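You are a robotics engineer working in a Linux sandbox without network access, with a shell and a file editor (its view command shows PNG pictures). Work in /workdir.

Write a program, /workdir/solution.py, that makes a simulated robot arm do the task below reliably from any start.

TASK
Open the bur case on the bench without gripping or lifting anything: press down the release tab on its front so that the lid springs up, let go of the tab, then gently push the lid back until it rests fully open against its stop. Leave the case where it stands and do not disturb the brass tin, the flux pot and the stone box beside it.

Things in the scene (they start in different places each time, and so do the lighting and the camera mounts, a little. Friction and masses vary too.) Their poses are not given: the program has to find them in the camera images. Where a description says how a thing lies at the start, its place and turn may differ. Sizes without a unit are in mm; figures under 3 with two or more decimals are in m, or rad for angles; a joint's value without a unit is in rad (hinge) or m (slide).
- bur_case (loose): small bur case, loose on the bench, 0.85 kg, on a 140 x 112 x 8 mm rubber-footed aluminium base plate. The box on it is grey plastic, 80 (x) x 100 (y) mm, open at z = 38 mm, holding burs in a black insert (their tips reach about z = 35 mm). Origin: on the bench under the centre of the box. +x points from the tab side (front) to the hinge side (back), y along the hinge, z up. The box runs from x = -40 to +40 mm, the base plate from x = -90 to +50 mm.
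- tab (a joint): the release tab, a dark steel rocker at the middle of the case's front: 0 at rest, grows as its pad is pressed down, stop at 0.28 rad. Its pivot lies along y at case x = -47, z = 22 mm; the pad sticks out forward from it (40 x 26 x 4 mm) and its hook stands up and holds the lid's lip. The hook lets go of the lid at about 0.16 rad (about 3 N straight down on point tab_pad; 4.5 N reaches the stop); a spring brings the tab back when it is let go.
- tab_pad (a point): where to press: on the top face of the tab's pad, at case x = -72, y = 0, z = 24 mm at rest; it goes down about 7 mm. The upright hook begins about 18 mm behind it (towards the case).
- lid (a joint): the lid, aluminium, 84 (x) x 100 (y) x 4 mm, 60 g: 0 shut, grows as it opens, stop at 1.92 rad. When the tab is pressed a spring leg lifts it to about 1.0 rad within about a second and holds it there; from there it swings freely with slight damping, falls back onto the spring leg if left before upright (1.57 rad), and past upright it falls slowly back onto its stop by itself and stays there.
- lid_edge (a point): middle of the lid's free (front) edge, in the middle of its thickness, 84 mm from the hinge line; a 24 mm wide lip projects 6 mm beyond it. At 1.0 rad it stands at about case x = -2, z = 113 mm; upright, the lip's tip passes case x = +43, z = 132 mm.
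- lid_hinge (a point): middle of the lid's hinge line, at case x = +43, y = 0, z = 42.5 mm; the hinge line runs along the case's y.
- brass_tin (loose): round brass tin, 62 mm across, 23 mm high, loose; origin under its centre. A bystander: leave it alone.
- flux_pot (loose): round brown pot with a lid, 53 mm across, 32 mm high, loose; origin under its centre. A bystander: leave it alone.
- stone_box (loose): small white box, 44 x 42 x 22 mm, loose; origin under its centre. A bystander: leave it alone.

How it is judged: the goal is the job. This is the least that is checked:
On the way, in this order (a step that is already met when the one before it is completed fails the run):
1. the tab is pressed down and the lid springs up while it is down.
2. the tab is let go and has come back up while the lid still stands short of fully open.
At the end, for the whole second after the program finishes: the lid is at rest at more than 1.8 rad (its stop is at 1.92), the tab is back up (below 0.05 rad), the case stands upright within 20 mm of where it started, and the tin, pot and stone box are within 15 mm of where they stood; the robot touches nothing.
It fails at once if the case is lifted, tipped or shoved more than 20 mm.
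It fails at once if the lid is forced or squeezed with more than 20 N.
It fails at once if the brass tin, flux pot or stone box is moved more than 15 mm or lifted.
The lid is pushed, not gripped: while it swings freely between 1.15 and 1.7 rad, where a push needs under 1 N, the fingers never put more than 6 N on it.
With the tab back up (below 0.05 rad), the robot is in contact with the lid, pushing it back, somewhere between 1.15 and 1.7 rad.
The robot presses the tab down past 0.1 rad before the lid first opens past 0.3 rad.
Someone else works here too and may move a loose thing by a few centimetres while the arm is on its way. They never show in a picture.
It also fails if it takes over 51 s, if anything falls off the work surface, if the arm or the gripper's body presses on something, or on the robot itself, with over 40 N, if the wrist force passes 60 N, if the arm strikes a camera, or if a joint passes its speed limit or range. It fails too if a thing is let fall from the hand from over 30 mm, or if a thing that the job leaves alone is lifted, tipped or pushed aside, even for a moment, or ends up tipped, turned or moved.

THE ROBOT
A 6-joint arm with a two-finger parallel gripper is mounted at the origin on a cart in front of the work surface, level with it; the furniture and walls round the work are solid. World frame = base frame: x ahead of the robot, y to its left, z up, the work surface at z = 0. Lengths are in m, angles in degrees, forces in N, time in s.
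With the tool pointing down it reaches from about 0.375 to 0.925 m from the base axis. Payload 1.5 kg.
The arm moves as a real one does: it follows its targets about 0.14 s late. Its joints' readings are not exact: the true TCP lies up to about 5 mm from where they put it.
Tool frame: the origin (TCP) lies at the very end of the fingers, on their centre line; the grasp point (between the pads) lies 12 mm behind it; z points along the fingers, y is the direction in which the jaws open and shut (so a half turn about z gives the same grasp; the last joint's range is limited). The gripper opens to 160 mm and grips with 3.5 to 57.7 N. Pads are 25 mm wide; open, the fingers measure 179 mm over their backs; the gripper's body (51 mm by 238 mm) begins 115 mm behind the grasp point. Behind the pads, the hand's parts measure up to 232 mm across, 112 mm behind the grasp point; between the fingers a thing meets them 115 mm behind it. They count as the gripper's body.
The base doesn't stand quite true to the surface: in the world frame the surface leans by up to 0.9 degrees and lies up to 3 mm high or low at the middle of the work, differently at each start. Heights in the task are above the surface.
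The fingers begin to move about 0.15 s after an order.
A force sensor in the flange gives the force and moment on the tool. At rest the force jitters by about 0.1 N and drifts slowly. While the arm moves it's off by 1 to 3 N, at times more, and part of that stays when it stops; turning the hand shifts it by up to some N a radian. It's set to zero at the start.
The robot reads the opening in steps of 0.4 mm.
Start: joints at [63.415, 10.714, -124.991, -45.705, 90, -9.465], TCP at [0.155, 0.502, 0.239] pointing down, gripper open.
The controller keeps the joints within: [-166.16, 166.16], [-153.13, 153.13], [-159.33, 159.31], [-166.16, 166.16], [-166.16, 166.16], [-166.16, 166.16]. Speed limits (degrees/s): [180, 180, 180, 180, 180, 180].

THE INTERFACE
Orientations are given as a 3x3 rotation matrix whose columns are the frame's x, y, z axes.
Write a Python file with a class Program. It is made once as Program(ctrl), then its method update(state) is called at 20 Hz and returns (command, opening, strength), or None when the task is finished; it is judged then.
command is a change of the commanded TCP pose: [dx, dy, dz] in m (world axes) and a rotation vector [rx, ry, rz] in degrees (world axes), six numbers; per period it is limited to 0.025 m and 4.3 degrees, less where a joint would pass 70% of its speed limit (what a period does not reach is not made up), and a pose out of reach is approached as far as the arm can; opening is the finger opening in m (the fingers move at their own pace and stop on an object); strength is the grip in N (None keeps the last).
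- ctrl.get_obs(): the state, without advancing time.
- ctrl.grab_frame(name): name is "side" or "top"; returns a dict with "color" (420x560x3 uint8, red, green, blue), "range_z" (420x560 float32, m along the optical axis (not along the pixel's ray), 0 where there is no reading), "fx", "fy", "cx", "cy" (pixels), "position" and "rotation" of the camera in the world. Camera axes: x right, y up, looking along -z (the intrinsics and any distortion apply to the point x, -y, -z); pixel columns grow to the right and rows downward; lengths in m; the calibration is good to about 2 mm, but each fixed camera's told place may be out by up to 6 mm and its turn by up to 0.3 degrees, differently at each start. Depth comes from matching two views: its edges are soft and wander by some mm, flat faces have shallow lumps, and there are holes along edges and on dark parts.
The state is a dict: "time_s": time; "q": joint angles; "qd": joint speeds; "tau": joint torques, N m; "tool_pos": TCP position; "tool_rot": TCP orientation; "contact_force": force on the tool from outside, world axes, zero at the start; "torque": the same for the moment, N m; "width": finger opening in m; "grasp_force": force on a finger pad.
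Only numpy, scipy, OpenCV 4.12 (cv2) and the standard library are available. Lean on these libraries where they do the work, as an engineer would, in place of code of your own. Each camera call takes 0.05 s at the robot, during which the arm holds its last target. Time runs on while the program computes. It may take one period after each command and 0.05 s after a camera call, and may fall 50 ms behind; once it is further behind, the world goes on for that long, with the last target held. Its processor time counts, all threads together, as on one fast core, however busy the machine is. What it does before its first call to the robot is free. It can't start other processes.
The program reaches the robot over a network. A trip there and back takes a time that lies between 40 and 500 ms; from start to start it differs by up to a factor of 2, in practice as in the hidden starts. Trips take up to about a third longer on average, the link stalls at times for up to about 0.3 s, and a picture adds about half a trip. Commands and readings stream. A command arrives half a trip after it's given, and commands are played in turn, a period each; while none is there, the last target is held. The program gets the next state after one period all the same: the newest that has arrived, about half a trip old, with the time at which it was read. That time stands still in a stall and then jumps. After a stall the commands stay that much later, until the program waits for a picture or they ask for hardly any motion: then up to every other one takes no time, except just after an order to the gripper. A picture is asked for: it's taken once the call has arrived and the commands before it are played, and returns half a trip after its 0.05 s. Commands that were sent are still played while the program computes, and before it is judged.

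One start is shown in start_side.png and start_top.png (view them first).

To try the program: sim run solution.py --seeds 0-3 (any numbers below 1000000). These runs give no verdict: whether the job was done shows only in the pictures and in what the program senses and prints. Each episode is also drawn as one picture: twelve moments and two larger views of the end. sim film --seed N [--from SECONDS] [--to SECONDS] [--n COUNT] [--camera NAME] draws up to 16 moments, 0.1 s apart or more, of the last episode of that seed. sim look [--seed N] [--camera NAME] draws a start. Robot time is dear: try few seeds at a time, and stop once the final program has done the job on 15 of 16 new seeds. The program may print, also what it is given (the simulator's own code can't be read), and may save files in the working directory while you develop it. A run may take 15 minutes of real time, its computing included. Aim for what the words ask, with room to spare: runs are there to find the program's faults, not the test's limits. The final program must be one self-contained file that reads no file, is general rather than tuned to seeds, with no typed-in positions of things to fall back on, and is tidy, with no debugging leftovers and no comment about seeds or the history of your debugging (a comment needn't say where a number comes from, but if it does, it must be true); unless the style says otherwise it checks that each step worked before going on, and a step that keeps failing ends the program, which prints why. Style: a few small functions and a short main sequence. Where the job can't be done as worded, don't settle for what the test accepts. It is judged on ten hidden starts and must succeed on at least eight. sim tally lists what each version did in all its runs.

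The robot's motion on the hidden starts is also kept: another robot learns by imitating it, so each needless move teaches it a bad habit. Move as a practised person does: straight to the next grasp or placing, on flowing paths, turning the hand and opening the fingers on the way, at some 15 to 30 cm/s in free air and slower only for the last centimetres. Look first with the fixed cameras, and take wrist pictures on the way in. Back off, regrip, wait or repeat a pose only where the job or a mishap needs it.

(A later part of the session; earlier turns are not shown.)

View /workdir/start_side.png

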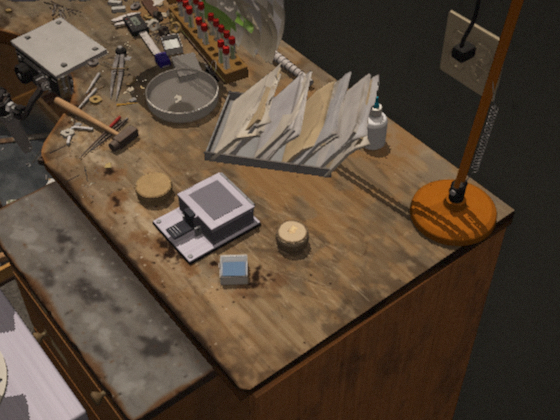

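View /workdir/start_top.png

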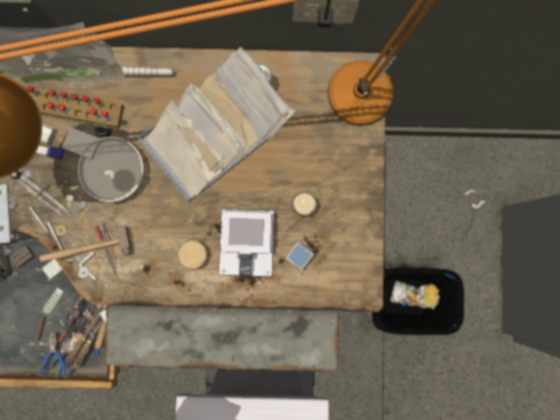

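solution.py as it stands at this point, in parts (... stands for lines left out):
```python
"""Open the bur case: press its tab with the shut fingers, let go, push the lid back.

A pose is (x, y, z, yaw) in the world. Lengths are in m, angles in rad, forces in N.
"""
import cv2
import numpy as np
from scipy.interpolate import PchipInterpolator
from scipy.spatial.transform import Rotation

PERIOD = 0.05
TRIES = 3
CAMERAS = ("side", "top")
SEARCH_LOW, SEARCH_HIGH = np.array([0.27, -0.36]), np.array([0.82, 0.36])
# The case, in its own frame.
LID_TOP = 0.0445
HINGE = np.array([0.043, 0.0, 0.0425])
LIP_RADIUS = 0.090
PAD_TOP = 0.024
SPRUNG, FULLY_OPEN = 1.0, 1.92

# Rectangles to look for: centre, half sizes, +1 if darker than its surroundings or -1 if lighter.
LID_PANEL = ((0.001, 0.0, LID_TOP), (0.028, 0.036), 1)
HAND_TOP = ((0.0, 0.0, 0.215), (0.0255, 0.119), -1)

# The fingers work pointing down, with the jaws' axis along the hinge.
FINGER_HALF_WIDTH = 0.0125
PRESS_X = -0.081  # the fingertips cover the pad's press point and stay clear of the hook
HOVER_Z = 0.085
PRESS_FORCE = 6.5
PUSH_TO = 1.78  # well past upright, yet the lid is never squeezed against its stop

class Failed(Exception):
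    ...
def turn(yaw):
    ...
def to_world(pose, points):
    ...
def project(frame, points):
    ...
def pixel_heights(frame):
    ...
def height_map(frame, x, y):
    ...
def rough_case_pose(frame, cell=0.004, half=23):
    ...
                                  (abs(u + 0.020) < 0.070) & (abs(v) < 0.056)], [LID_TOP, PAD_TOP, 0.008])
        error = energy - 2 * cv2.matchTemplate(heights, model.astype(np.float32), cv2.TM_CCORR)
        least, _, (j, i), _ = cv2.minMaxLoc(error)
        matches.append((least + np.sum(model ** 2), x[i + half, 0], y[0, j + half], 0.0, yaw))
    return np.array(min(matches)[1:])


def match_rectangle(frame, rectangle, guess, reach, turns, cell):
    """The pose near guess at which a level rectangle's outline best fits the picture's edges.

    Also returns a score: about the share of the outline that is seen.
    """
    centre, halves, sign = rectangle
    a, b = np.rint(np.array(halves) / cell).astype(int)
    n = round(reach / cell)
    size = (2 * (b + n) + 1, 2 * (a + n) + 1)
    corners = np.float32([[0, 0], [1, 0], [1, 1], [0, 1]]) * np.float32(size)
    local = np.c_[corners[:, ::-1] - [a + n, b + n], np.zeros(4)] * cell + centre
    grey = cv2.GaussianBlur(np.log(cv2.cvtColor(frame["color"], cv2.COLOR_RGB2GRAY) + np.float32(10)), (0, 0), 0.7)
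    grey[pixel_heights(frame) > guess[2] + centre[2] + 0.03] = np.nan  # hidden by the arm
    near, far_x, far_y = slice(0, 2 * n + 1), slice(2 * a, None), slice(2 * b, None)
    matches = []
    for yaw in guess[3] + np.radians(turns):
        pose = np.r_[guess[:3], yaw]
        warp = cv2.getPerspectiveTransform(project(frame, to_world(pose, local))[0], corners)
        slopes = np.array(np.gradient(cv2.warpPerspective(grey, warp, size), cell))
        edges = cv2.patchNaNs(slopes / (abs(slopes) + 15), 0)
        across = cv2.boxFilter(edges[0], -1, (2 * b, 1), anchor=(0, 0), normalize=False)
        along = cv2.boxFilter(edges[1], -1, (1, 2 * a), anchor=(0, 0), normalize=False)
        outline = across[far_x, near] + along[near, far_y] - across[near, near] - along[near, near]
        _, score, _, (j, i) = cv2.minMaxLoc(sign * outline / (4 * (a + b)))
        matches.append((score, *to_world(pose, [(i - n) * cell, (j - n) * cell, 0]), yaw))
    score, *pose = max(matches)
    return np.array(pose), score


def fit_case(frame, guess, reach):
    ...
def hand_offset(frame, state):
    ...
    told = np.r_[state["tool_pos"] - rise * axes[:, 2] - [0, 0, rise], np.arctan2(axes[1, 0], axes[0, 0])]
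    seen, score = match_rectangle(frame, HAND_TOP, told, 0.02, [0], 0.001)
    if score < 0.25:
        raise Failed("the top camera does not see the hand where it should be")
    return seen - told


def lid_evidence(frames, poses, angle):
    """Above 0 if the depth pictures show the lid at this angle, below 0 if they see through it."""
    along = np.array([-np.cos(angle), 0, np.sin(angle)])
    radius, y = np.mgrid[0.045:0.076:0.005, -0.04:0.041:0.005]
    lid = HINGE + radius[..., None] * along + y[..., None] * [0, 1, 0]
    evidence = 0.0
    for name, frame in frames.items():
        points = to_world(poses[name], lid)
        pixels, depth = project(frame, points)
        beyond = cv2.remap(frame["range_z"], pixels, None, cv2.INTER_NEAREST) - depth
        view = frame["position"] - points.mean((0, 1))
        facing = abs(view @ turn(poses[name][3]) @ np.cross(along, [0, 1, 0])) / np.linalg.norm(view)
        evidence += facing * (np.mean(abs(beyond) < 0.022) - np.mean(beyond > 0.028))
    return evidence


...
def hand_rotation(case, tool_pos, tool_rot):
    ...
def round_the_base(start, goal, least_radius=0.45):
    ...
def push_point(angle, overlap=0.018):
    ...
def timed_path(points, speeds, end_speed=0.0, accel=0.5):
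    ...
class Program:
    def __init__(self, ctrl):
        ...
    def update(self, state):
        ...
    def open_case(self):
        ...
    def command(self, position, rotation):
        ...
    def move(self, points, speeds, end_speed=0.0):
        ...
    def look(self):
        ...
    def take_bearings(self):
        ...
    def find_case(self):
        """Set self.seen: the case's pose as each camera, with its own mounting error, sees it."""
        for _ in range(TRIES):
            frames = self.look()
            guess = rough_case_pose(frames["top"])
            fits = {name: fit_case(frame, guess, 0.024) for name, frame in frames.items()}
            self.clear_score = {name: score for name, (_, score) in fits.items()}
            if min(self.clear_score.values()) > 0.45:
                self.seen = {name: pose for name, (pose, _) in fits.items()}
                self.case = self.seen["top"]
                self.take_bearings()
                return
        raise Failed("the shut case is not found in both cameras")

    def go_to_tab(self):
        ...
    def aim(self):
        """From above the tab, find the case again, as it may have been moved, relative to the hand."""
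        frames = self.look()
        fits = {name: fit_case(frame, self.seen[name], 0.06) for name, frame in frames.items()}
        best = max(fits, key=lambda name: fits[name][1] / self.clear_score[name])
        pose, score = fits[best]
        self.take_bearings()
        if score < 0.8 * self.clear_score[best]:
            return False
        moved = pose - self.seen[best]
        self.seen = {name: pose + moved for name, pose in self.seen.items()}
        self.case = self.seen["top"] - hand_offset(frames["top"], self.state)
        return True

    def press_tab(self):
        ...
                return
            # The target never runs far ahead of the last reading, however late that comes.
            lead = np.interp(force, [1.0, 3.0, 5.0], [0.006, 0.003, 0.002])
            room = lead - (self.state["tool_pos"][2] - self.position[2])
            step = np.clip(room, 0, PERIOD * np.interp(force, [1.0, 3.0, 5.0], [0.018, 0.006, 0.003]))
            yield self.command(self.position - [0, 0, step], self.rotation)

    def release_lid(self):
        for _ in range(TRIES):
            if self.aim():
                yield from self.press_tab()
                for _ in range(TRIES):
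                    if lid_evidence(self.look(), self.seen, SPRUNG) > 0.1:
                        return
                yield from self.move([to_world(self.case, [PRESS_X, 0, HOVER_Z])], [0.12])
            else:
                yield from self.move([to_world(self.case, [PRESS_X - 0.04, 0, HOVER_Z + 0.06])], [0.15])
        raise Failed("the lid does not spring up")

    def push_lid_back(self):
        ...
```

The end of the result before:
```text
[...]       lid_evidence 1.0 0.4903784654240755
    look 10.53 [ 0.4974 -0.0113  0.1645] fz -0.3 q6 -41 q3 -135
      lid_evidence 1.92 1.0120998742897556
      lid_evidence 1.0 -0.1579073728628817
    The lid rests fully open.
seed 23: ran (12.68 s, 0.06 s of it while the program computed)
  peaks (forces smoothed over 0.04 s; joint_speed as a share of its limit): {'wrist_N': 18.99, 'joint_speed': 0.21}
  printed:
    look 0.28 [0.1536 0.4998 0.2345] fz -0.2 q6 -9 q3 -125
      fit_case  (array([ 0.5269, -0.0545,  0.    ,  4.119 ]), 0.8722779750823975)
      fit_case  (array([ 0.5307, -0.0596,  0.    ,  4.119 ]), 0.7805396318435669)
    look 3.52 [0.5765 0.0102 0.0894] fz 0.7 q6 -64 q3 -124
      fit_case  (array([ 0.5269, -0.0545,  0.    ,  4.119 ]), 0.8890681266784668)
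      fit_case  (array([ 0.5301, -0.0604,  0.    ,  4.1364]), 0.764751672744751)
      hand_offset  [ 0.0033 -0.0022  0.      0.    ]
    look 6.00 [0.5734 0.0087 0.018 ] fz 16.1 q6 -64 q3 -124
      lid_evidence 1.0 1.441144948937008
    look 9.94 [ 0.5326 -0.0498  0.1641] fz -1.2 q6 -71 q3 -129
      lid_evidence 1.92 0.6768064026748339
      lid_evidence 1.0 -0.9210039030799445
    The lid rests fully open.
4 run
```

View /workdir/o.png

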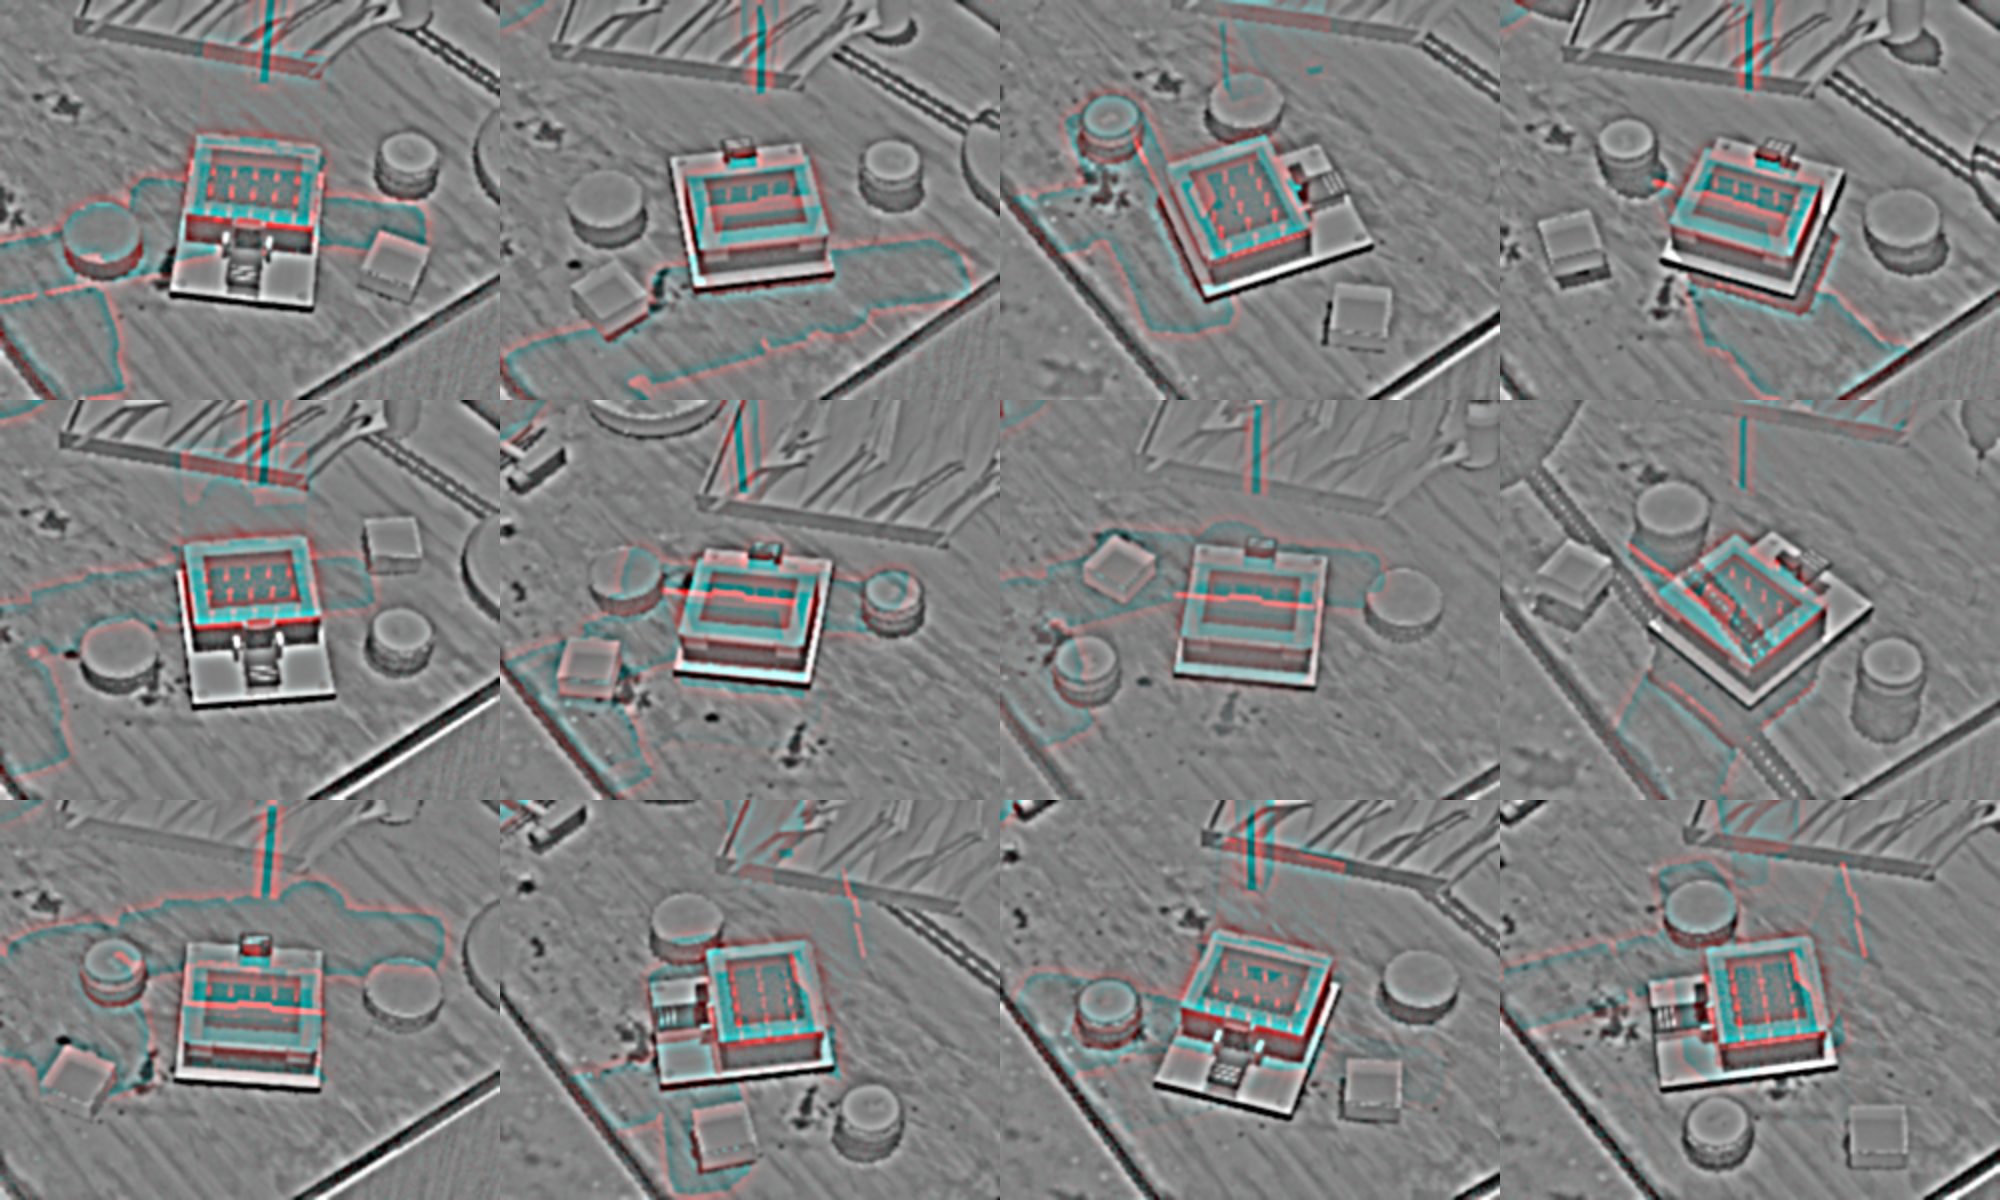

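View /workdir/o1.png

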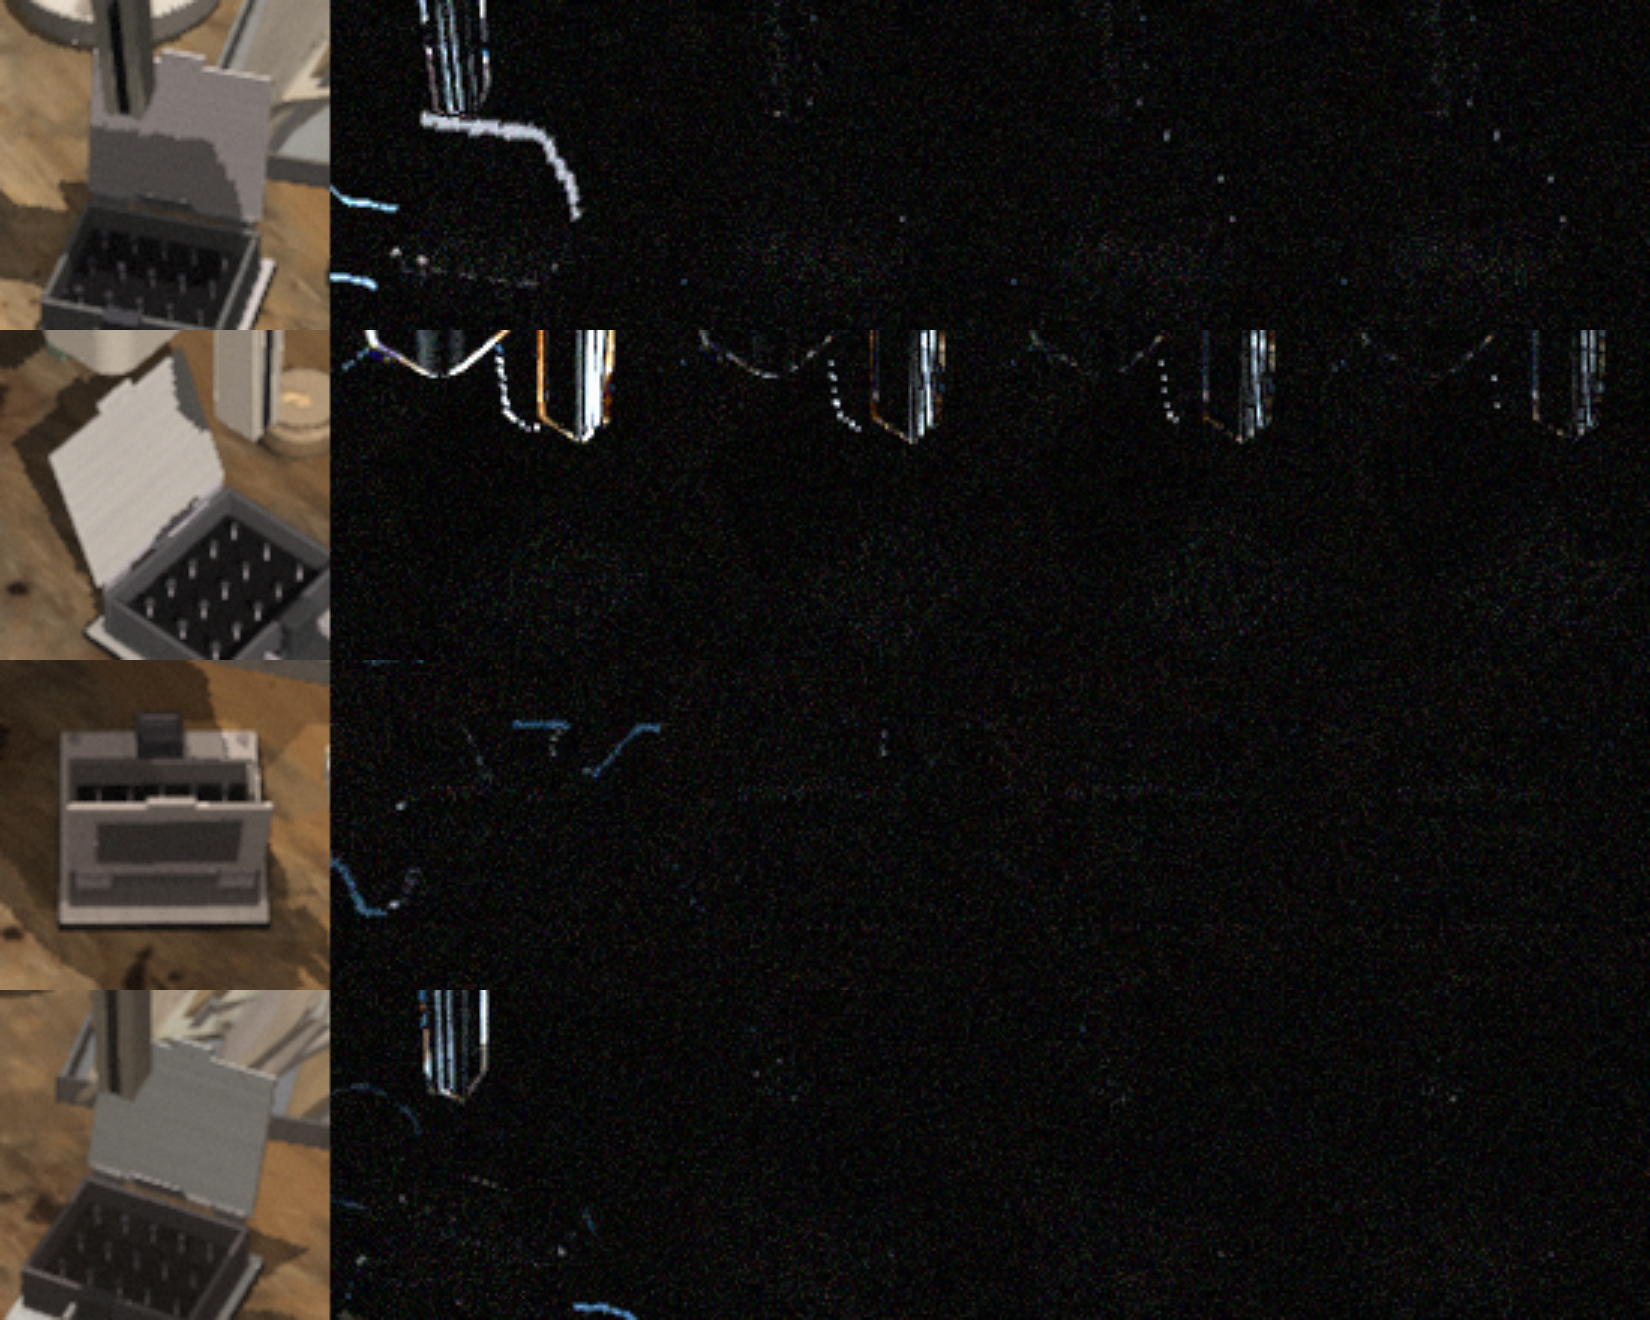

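```bash
cd /workdir; python3 t5.py 4; cat > t7.py <<'E'
from solution import *
import glob,pickle,sys
T=[]
for fn in sorted(glob.glob('data/r*.pkl'))[-4:]:
    log,fr,seen,case=pickle.load(open(fn,'rb'))
    if case[1]<.04: continue
    for n in CAMERAS:
        c=project(fr[0][0][n],to_world(seen[n],[-.01,0,.03]))[0].astype(int); sl=np.s_[c[1]-80:c[1]+80,c[0]-80:c[0]+80]
        T.append(np.hstack([cv2.resize(f[0][n]['color'][sl][...,::-1],None,fx=3,fy=3) for f in fr]))
cv2.imwrite('o.png',np.vstack(T))
E
python3 t7.py
```

View /workdir/o.png

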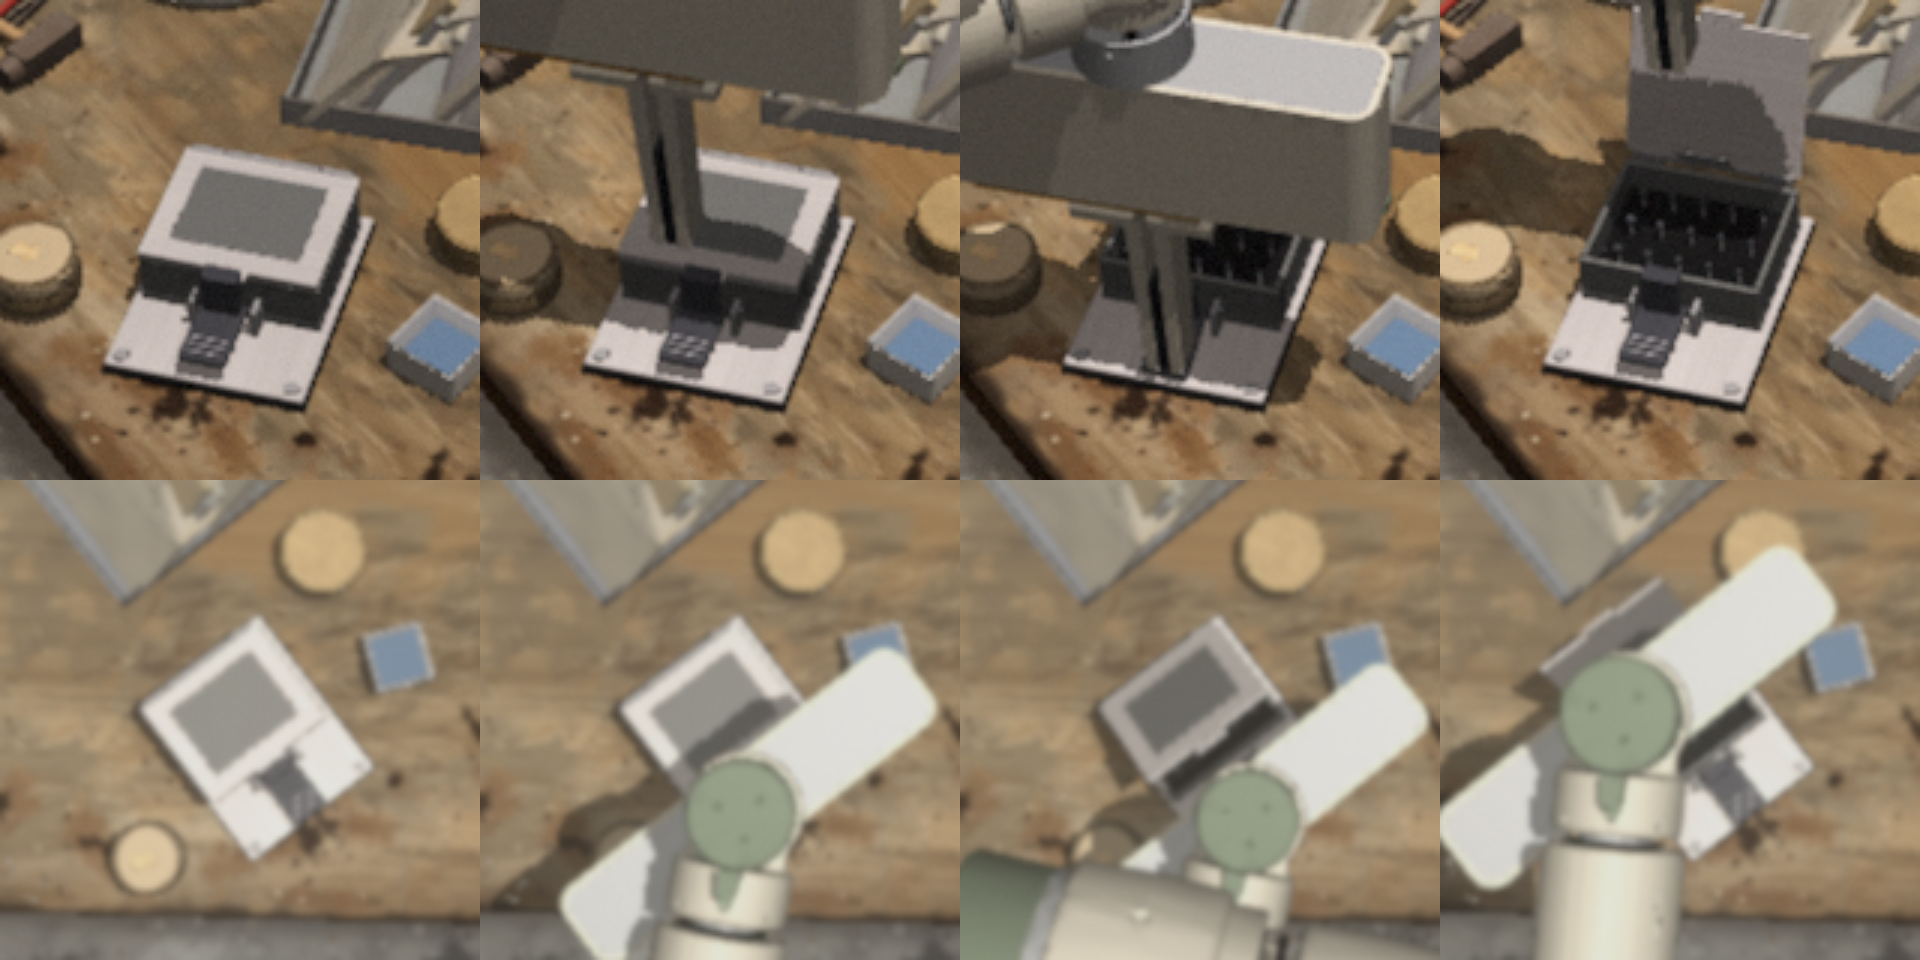

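```bash
cd /workdir; python3 - <<'E'
s=open('solution.py').read()
a=s.index('def match_rectangle'); b=s.index('def lid_evidence')
s=s[:a]+'''def shades_near(frame, level, drop):
    """Log brightness; NaN where the pixel shows something well above level, or over drop below it."""
    grey = cv2.GaussianBlur(np.log(cv2.cvtColor(frame["color"], cv2.COLOR_RGB2GRAY) + np.float32(10)), (0, 0), 0.7)
    z = pixel_heights(frame)
    grey[(z > level + 0.03) | (z < level - drop)] = np.nan
    return grey


def outline_scores(frame, grey, rectangle, pose, n, cell):
    """About the share of a level rectangle's outline that is seen, for shifts of up to n cells from pose."""
    a, b = np.rint(np.array(rectangle.halves) / cell).astype(int)
    size = (2 * (b + n) + 1, 2 * (a + n) + 1)
    corners = np.float32([[0, 0], [1, 0], [1, 1], [0, 1]]) * np.float32(size)
    local = np.c_[corners[:, ::-1] - [a + n, b + n], np.zeros(4)] * cell + rectangle.centre
    warp = cv2.getPerspectiveTransform(project(frame, to_world(pose, local))[0], corners)
    slopes = np.array(np.gradient(cv2.warpPerspective(grey, warp, size), cell))
    edges = cv2.patchNaNs(slopes / (abs(slopes) + 15), 0)
    across = cv2.boxFilter(edges[0], -1, (2 * b, 1), anchor=(0, 0), normalize=False)
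    along = cv2.boxFilter(edges[1], -1, (1, 2 * a), anchor=(0, 0), normalize=False)
    near, far_x, far_y = slice(2 * n + 1), slice(2 * a, None), slice(2 * b, None)
    outward = across[far_x, near] + along[near, far_y] - across[near, near] - along[near, near]
    return outward / (4 * (a + b)) * (1 if rectangle.dark else -1)


def find_shift(views, rectangle, reach, swing):
    """The change of pose that fits a rectangle best in all (frame, pose) views together, and its score."""
    greys = [shades_near(frame, pose[2] + rectangle.centre[2], rectangle.drop) for frame, pose in views]
    shift = np.zeros(4)
    for cell, n, turns in ((0.002, round(reach / 0.002), np.arange(-swing, swing + 1, 5)), (0.001, 3, range(-3, 4))):
        matches = []
        for angle in np.radians(turns):
            turned = shift + [0, 0, 0, angle]
            scores = sum(outline_scores(frame, grey, rectangle, pose + turned, n, cell)
                         for (frame, pose), grey in zip(views, greys))
            _, score, _, (j, i) = cv2.minMaxLoc(scores)
            slide = turn(views[0][1][3] + turned[3]) @ [(i - n) * cell, (j - n) * cell, 0]
            matches.append((score, turned + np.r_[slide, 0]))
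        score, shift = max(matches, key=lambda match: match[0])
    return shift, score


def hand_offset(frame, state):
    """Where the top camera sees the hand, less where the joints put it."""
    axes = state["tool_rot"]
    rise = HAND_TOP.centre[2]
    told = np.r_[state["tool_pos"] - rise * axes[:, 2] - [0, 0, rise], np.arctan2(axes[1, 0], axes[0, 0])]
    shift, score = find_shift([(frame, told)], HAND_TOP, 0.02, 0)
    if score < 0.25:
        raise Failed("the top camera does not see the hand where it should be")
    return shift * [1, 1, 0, 0]


'''+s[b:]
a=s.index('# Rectangles to'); b=s.index('# The fingers work')
s=s[:a]+'''# Level rectangles to look for. dark: darker than what surrounds it; drop: how far below it that may lie.
Rectangle = namedtuple("Rectangle", "centre halves dark drop")
LID_PANEL = Rectangle((0.001, 0.0, LID_TOP), (0.028, 0.036), dark=True, drop=0.026)
HAND_TOP = Rectangle((0.0, 0.0, 0.215), (0.0255, 0.119), dark=False, drop=np.inf)

'''+s[b:]
s=s.replace("import cv2\n","from collections import namedtuple\n\nimport cv2\n")
a=s.index('            fits = {name: fit_case(frame, guess'); b=s.index('                self.case = self.seen["top"]\n')
s=s[:a]+'''            fits = {name: find_shift([(frame, guess)], LID_PANEL, 0.024, 25) for name, frame in frames.items()}
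            if min(score for _, score in fits.values()) > 0.45:
                self.seen = {name: guess + shift for name, (shift, _) in fits.items()}
'''+s[b:]
a=s.index('        fits = {name: fit_case(frame, self.seen'); b=s.index('        self.seen = {name: pose + moved')
s=s[:a]+'''        moved, score = find_shift([(frames[name], self.seen[name]) for name in CAMERAS], LID_PANEL, 0.07, 30)
        self.take_bearings()
        if score < 0.75:
            return False
'''+s[b:]
open('solution.py','w').write(s)
w=open('wrap.txt').read().replace("fit_case=_spy(fit_case); hand_offset=_spy(hand_offset);","find_shift=_spy(find_shift);")
open('wrap.txt','w').write(w)
E
cat > t8.py <<'E'
import solution as S
from solution import *
import glob,pickle,sys,time
np.set_printoptions(precision=1,suppress=True,linewidth=160); cv2.setNumThreads(1)
rng=np.random.default_rng(0)
for fn in sorted(glob.glob('data/r*.pkl')):
    log,fr,seen,case=pickle.load(open(fn,'rb'))
    f=fr[0][0]; g=rough_case_pose(f['top']); fits={n:find_shift([(f[n],g)],LID_PANEL,.024,25) for n in CAMERAS}; sn={n:g+fits[n][0] for n in CAMERAS}
    f,o=fr[1]; E=[];sc=[]
    for k in range(8):
        a=rng.uniform(0,7); d=np.r_[.055*rng.uniform()**.5*np.array([np.cos(a),np.sin(a)]),0,rng.uniform(-.4,.4)]; t=time.time()
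        m,s=find_shift([(f[n],sn[n]-d) for n in CAMERAS],LID_PANEL,.07,30); t=time.time()-t; E.append(abs(m-d)); sc.append(s)
    # best rival away from the truth
    G={n:shades_near(f[n],LID_TOP,LID_PANEL.drop) for n in CAMERAS}; riv=0
    for a in np.radians(np.arange(-30,31,5)):
        M=sum(outline_scores(f[n],G[n],LID_PANEL,sn[n]+[0,0,0,a],35,.002) for n in CAMERAS); M[30:41,30:41]=0; riv=max(riv,M.max())
    told=np.r_[o['tool_pos']-.215*o['tool_rot'][:,2]-[0,0,.215],np.arctan2(o['tool_rot'][1,0],o['tool_rot'][0,0])]; h=find_shift([(f['top'],told)],HAND_TOP,.02,0)
    print('yaw %3.0f'%np.degrees(case[3]),'first',[round(v[1],2) for v in fits.values()],'err',np.max(E,0)*1000,'score %.2f rival %.2f t %.2f'%(min(sc),riv,t),'hand',h[0]*1000,(seen['top']-case)[:2]*1000,'%.2f'%h[1])
E
python3 t8.py
```

```text
yaw  47 first [0.85, 0.72] err [ 1.1  0.7  0.  16. ] score 1.39 rival 0.55 t 0.07 hand [  5.1  -3.4   0.  -17.5] [ 3.7 -4.8] 0.48
yaw 239 first [0.9, 0.83] err [ 0.6  0.7  0.  22.2] score 1.71 rival 0.93 t 0.04 hand [  7.7   1.2   0.  -17.5] [7.2 0.3] 0.45
yaw 164 first [0.88, 0.79] err [ 1.1  1.   0.  30.8] score 0.92 rival 0.55 t 0.03 hand [-1.2  6.6  0.   0. ] [-1.2  6.6] 0.63
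yaw 212 first [0.86, 0.79] err [ 0.8  0.7  0.  22.8] score 1.49 rival 0.83 t 0.06 hand [8.1 0.3 0.  0. ] [8.1 0.3] 0.53
yaw  59 first [0.91, 0.78] err [ 0.5  0.7  0.  14.2] score 1.49 rival 0.77 t 0.06 hand [1.9 1.2 0.  0. ] [1.9 1.2] 0.40
yaw 225 first [0.89, 0.78] err [0.5 0.7 0.  8.4] score 1.68 rival 0.77 t 0.06 hand [6.4 3.5 0.  0. ] [6.4 3.5] 0.55
yaw 228 first [0.86, 0.76] err [0.6 0.6 0.  6.3] score 1.57 rival 0.69 t 0.04 hand [2.7 1.6 0.  0. ] [2.7 1.6] 0.55
yaw 189 first [0.88, 0.83] err [ 0.7  0.7  0.  20.8] score 1.24 rival 0.60 t 0.06 hand [-4.  -0.6  0.   0. ] [-4.  -0.6] 0.63
yaw 230 first [0.87, 0.78] err [ 0.4  0.7  0.  15.9] score 1.60 rival 0.67 t 0.05 hand [1.6 6.5 0.  0. ] [1.6 6.5] 0.54
yaw 333 first [0.89, 0.8] err [0.8 0.5 0.  7.4] score 1.69 rival 0.82 t 0.07 hand [-3.5  4.1  0.   0. ] [-3.5  4.1] 0.64
yaw  39 first [0.87, 0.74] err [ 0.5  0.5  0.  18.5] score 1.26 rival 0.58 t 0.03 hand [-1.9 -4.1  0.   0. ] [-1.9 -4.1] 0.52
yaw 332 first [0.89, 0.62] err [ 0.7  0.4  0.  11.8] score 1.51 rival 0.66 t 0.04 hand [1.9 3.5 0.  0. ] [1.9 3.5] 0.57
yaw  40 first [0.86, 0.77] err [ 1.3  0.6  0.  18.5] score 1.24 rival 0.64 t 0.04 hand [  6.4   6.4   0.  -17.5] [6.4 6.4] 0.60
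yaw 102 first [0.9, 0.82] err [ 0.6  0.8  0.  17. ] score 1.39 rival 0.59 t 0.03 hand [ 1.7 -7.8  0.   0. ] [ 1.7 -7.8] 0.55
yaw 236 first [0.87, 0.78] err [ 0.9  0.8  0.  35. ] score 1.65 rival 0.78 t 0.03 hand [  4.1  -2.8   0.  -17.5] [ 3.3 -2.2] 0.34
yaw  30 first [0.89, 0.73] err [ 0.5  0.4  0.  16.5] score 1.40 rival 0.70 t 0.03 hand [ 0.1 -2.2  0.   0. ] [ 0.1 -2.2] 0.48
```

```bash
cd /workdir; python3 - <<'E'
s=open('solution.py').read()
s=s.replace('''    for cell, n, turns in ((0.002, round(reach / 0.002), np.arange(-swing, swing + 1, 5)), (0.001, 3, range(-3, 4))):
        matches = []
        for angle in np.radians(turns):
''','''    for cell, n, span, step in ((0.002, round(reach / 0.002), swing, 5), (0.001, 3, min(swing, 3), 1)):
        matches = []
        for angle in np.radians(np.arange(-span, span + 1, step)):
''')
s=s.replace('''in all (frame, pose) views together, and its score."""''','''in all (frame, pose) views together, and its score.

    The search covers reach to each side and swing degrees of turn, first coarsely and then finely.
    """''')
s=s.replace('''less where the joints put it."""''','''less where the joints put it, and the score of the fit."""''')
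s=s.replace('''    shift, score = find_shift([(frame, told)], HAND_TOP, 0.02, 0)
    if score < 0.25:
        raise Failed("the top camera does not see the hand where it should be")
    return shift * [1, 1, 0, 0]
''','''    return find_shift([(frame, told)], HAND_TOP, 0.02, 0)
''')
s=s.replace('''        self.case = self.seen["top"] - hand_offset(frames["top"], self.state)
''','''        offset, score = hand_offset(frames["top"], self.state)
        if score > 0.25:
            self.case = self.seen["top"] - offset
        else:  # the hand's outline is too faint, so average out the cameras' errors instead
            self.case = (self.seen["top"] + self.seen["side"]) / 2
''').replace("score < 0.75","score < 0.7")
s=s.replace('''        raise Failed("the lid does not spring up")''','''        raise Failed(trouble)''')
s=s.replace('''    def release_lid(self):
''','''    def release_lid(self):
        """Hold the tab down until the cameras show that the lid has sprung up."""
''')
s=s.replace('''                        return
                yield from self.move([to_world(self.case, [PRESS_X, 0, HOVER_Z])]''','''                        return
                trouble = "the lid does not spring up when the tab is pressed"
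                yield from self.move([to_world(self.case, [PRESS_X, 0, HOVER_Z])]''')
s=s.replace('''            else:
                yield from self.move([to_world(self.case, [PRESS_X - 0.04''','''            else:
                trouble = "the shut case is no longer to be seen near the hand"
                yield from self.move([to_world(self.case, [PRESS_X - 0.04''')
open('solution.py','w').write(s)
E
cat > fault1.txt <<'E'
    def find_case(s):
        super().find_case(); a=s.case[3]*7; d=np.r_[.045*np.cos(a),.045*np.sin(a),0,.25]; print('inject',d)
        s.seen={n:p+d for n,p in s.seen.items()}; s.case=s.seen['top']
E
cat > fault2.txt <<'E'
    n=0
    def press_tab(s):
        global PRESS_FORCE,PUSH_TO
        s.n+=1; PRESS_FORCE=-5 if s.n==1 else 6.5
        yield from super().press_tab()
    def move(s,p,v,end_speed=0.):
        if len(p)==8 and not hasattr(s,'once'): s.once=1; p=p[:5]; v=v[:5]
        yield from super().move(p,v,end_speed)
E
cat solution.py wrap.txt fault1.txt > dev.py; sim run dev.py --seeds 30-32 | grep -v drawn;  cat solution.py wrap.txt fault2.txt > dev2.py; sim run dev2.py --seeds 33| grep -v drawn; python3 t5.py 4
```

View /workdir/o0.png

```text
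seed 30: ran (12.23 s)
  peaks (forces smoothed over 0.04 s; joint_speed as a share of its limit): {'wrist_N': 14.62, 'joint_speed': 0.26}
  printed:
    look 0.27 [0.1539 0.5003 0.2373] fz -0.2 q6 -9 q3 -125
      find_shift  (array([ 0.0014,  0.0079,  0.    , -0.0349]), 0.8696079850196838)
      find_shift  (array([-0.0056,  0.003 ,  0.    , -0.0349]), 0.7879276871681213)
    inject [ 0.0047 -0.0448  0.      0.25  ]
    look 3.70 [ 0.4093 -0.1512  0.0867] fz 0.4 q6 -34 q3 -149
      find_shift  (array([-0.0042,  0.045 ,  0.    , -0.2443]), 0.957338809967041)
      find_shift  (array([-0.0019, -0.0031,  0.    ,  0.    ]), 0.5213507546318902)
    look 6.90 [ 0.4077 -0.0857  0.0143] fz 13.5 q6 -12 q3 -151
      lid_evidence 1.0 -0.03610816691730759
    look 7.14 [ 0.4077 -0.0857  0.0142] fz 13.5 q6 -12 q3 -151
      lid_evidence 1.0 0.3839432162261415
    look 10.91 [ 0.4771 -0.0998  0.1649] fz -1.2 q6 -10 q3 -136
      lid_evidence 1.92 0.7533326175052788
      lid_evidence 1.0 -0.13323725649451246
    The lid rests fully open.
seed 31: ran (12.1 s)
  peaks (forces smoothed over 0.04 s; joint_speed as a share of its limit): {'wrist_N': 15.99, 'joint_speed': 0.21}
  printed:
    look 0.25 [0.1539 0.5002 0.2373] fz -0.0 q6 -9 q3 -125
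      find_shift  (array([-0.0177, -0.0049,  0.    ,  0.0873]), 0.8863029479980469)
      find_shift  (array([-0.0035,  0.0021,  0.    ,  0.0873]), 0.70939040184021)
    inject [ 0.0318 -0.0318  0.      0.25  ]
    look 3.64 [ 0.4937 -0.1013  0.0866] fz -0.2 q6 -81 q3 -137
      find_shift  (array([-0.0321,  0.0315,  0.    , -0.2269]), 1.5926478505134583)
      find_shift  (array([0.0087, 0.003 , 0.    , 0.    ]), 0.412353965971205)
    look 6.78 [ 0.4381 -0.0642  0.0153] fz 15.4 q6 -66 q3 -147
      lid_evidence 1.0 0.4448532274083202
    look 10.78 [ 0.4865 -0.0129  0.1646] fz -0.1 q6 -58 q3 -137
      lid_evidence 1.92 0.883832623891427
      lid_evidence 1.0 -0.2315415590854046
    The lid rests fully open.
seed 32: ran (11.8 s)
  peaks (forces smoothed over 0.04 s; joint_speed as a share of its limit): {'wrist_N': 14.88, 'joint_speed': 0.21}
  printed:
    look 0.23 [0.1517 0.4959 0.2309] fz -0.0 q6 -9 q3 -125
      find_shift  (array([-0.0005,  0.0009,  0.    , -0.0524]), 0.8769944906234741)
      find_shift  (array([-0.0008,  0.0041,  0.    , -0.0698]), 0.7127640247344971)
    inject [0.045  0.0016 0.     0.25  ]
    look 3.48 [0.6221 0.0124 0.0927] fz 0.1 q6 -47 q3 -116
      find_shift  (array([-0.0447, -0.002 ,  0.    , -0.2618]), 1.5711374282836914)
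      find_shift  (array([0.0037, 0.011 , 0.    , 0.    ]), 0.5120891465081109)
    look 6.40 [ 0.5838 -0.0256  0.017 ] fz 13.1 q6 -36 q3 -122
      lid_evidence 1.0 1.198125115624015
    look 10.47 [ 0.5187 -0.0558  0.1644] fz -0.3 q6 -41 q3 -131
      lid_evidence 1.92 0.4094129112694864
      lid_evidence 1.0 -0.8144632754882523
    The lid rests fully open.
3 run
seed 33: ran (16.11 s)
  peaks (forces smoothed over 0.04 s; joint_speed as a share of its limit): {'wrist_N': 12.42, 'joint_speed': 0.26}
  printed:
    look 0.21 [0.1518 0.4965 0.2337] fz -0.3 q6 -9 q3 -125
      find_shift  (array([-0.0072, -0.004 ,  0.    ,  0.0524]), 0.8703457117080688)
      find_shift  (array([-0.0032,  0.0002,  0.    ,  0.0698]), 0.8013235330581665)
    look 2.98 [0.416  0.0823 0.0905] fz -0.4 q6 -15 q3 -151
      find_shift  (array([0., 0., 0., 0.]), 1.666408896446228)
      find_shift  (array([0.0024, 0.0027, 0.    , 0.    ]), 0.6313501993815104)
    look 4.08 [0.4087 0.0735 0.0345] fz 0.7 q6 -16 q3 -152
      lid_evidence 1.0 -0.4875335175846691
    look 4.32 [0.4091 0.0735 0.0348] fz 1.3 q6 -16 q3 -152
      lid_evidence 1.0 -0.48784054764792706
    look 4.55 [0.4089 0.0734 0.0345] fz 1.3 q6 -16 q3 -152
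      lid_evidence 1.0 -0.4875335175846691
    look 5.43 [0.4087 0.0734 0.0846] fz -0.3 q6 -16 q3 -152
      find_shift  (array([0., 0., 0., 0.]), 1.4953820705413818)
      find_shift  (array([0.0015, 0.0024, 0.    , 0.    ]), 0.6140841378106011)
    look 8.13 [0.4113 0.0743 0.0168] fz 12.4 q6 -16 q3 -151
      lid_evidence 1.0 0.4875335175846691
    look 10.90 [0.4792 0.0918 0.1644] fz 0.5 q6 -13 q3 -136
      lid_evidence 1.92 -1.0641050781878132
      lid_evidence 1.0 -0.006447631328416401
    look 14.78 [0.4802 0.0918 0.1652] fz 0.1 q6 -13 q3 -136
      lid_evidence 1.92 1.0820213253579773
      lid_evidence 1.0 -0.0334662768951137
    The lid rests fully open.
1 run
```

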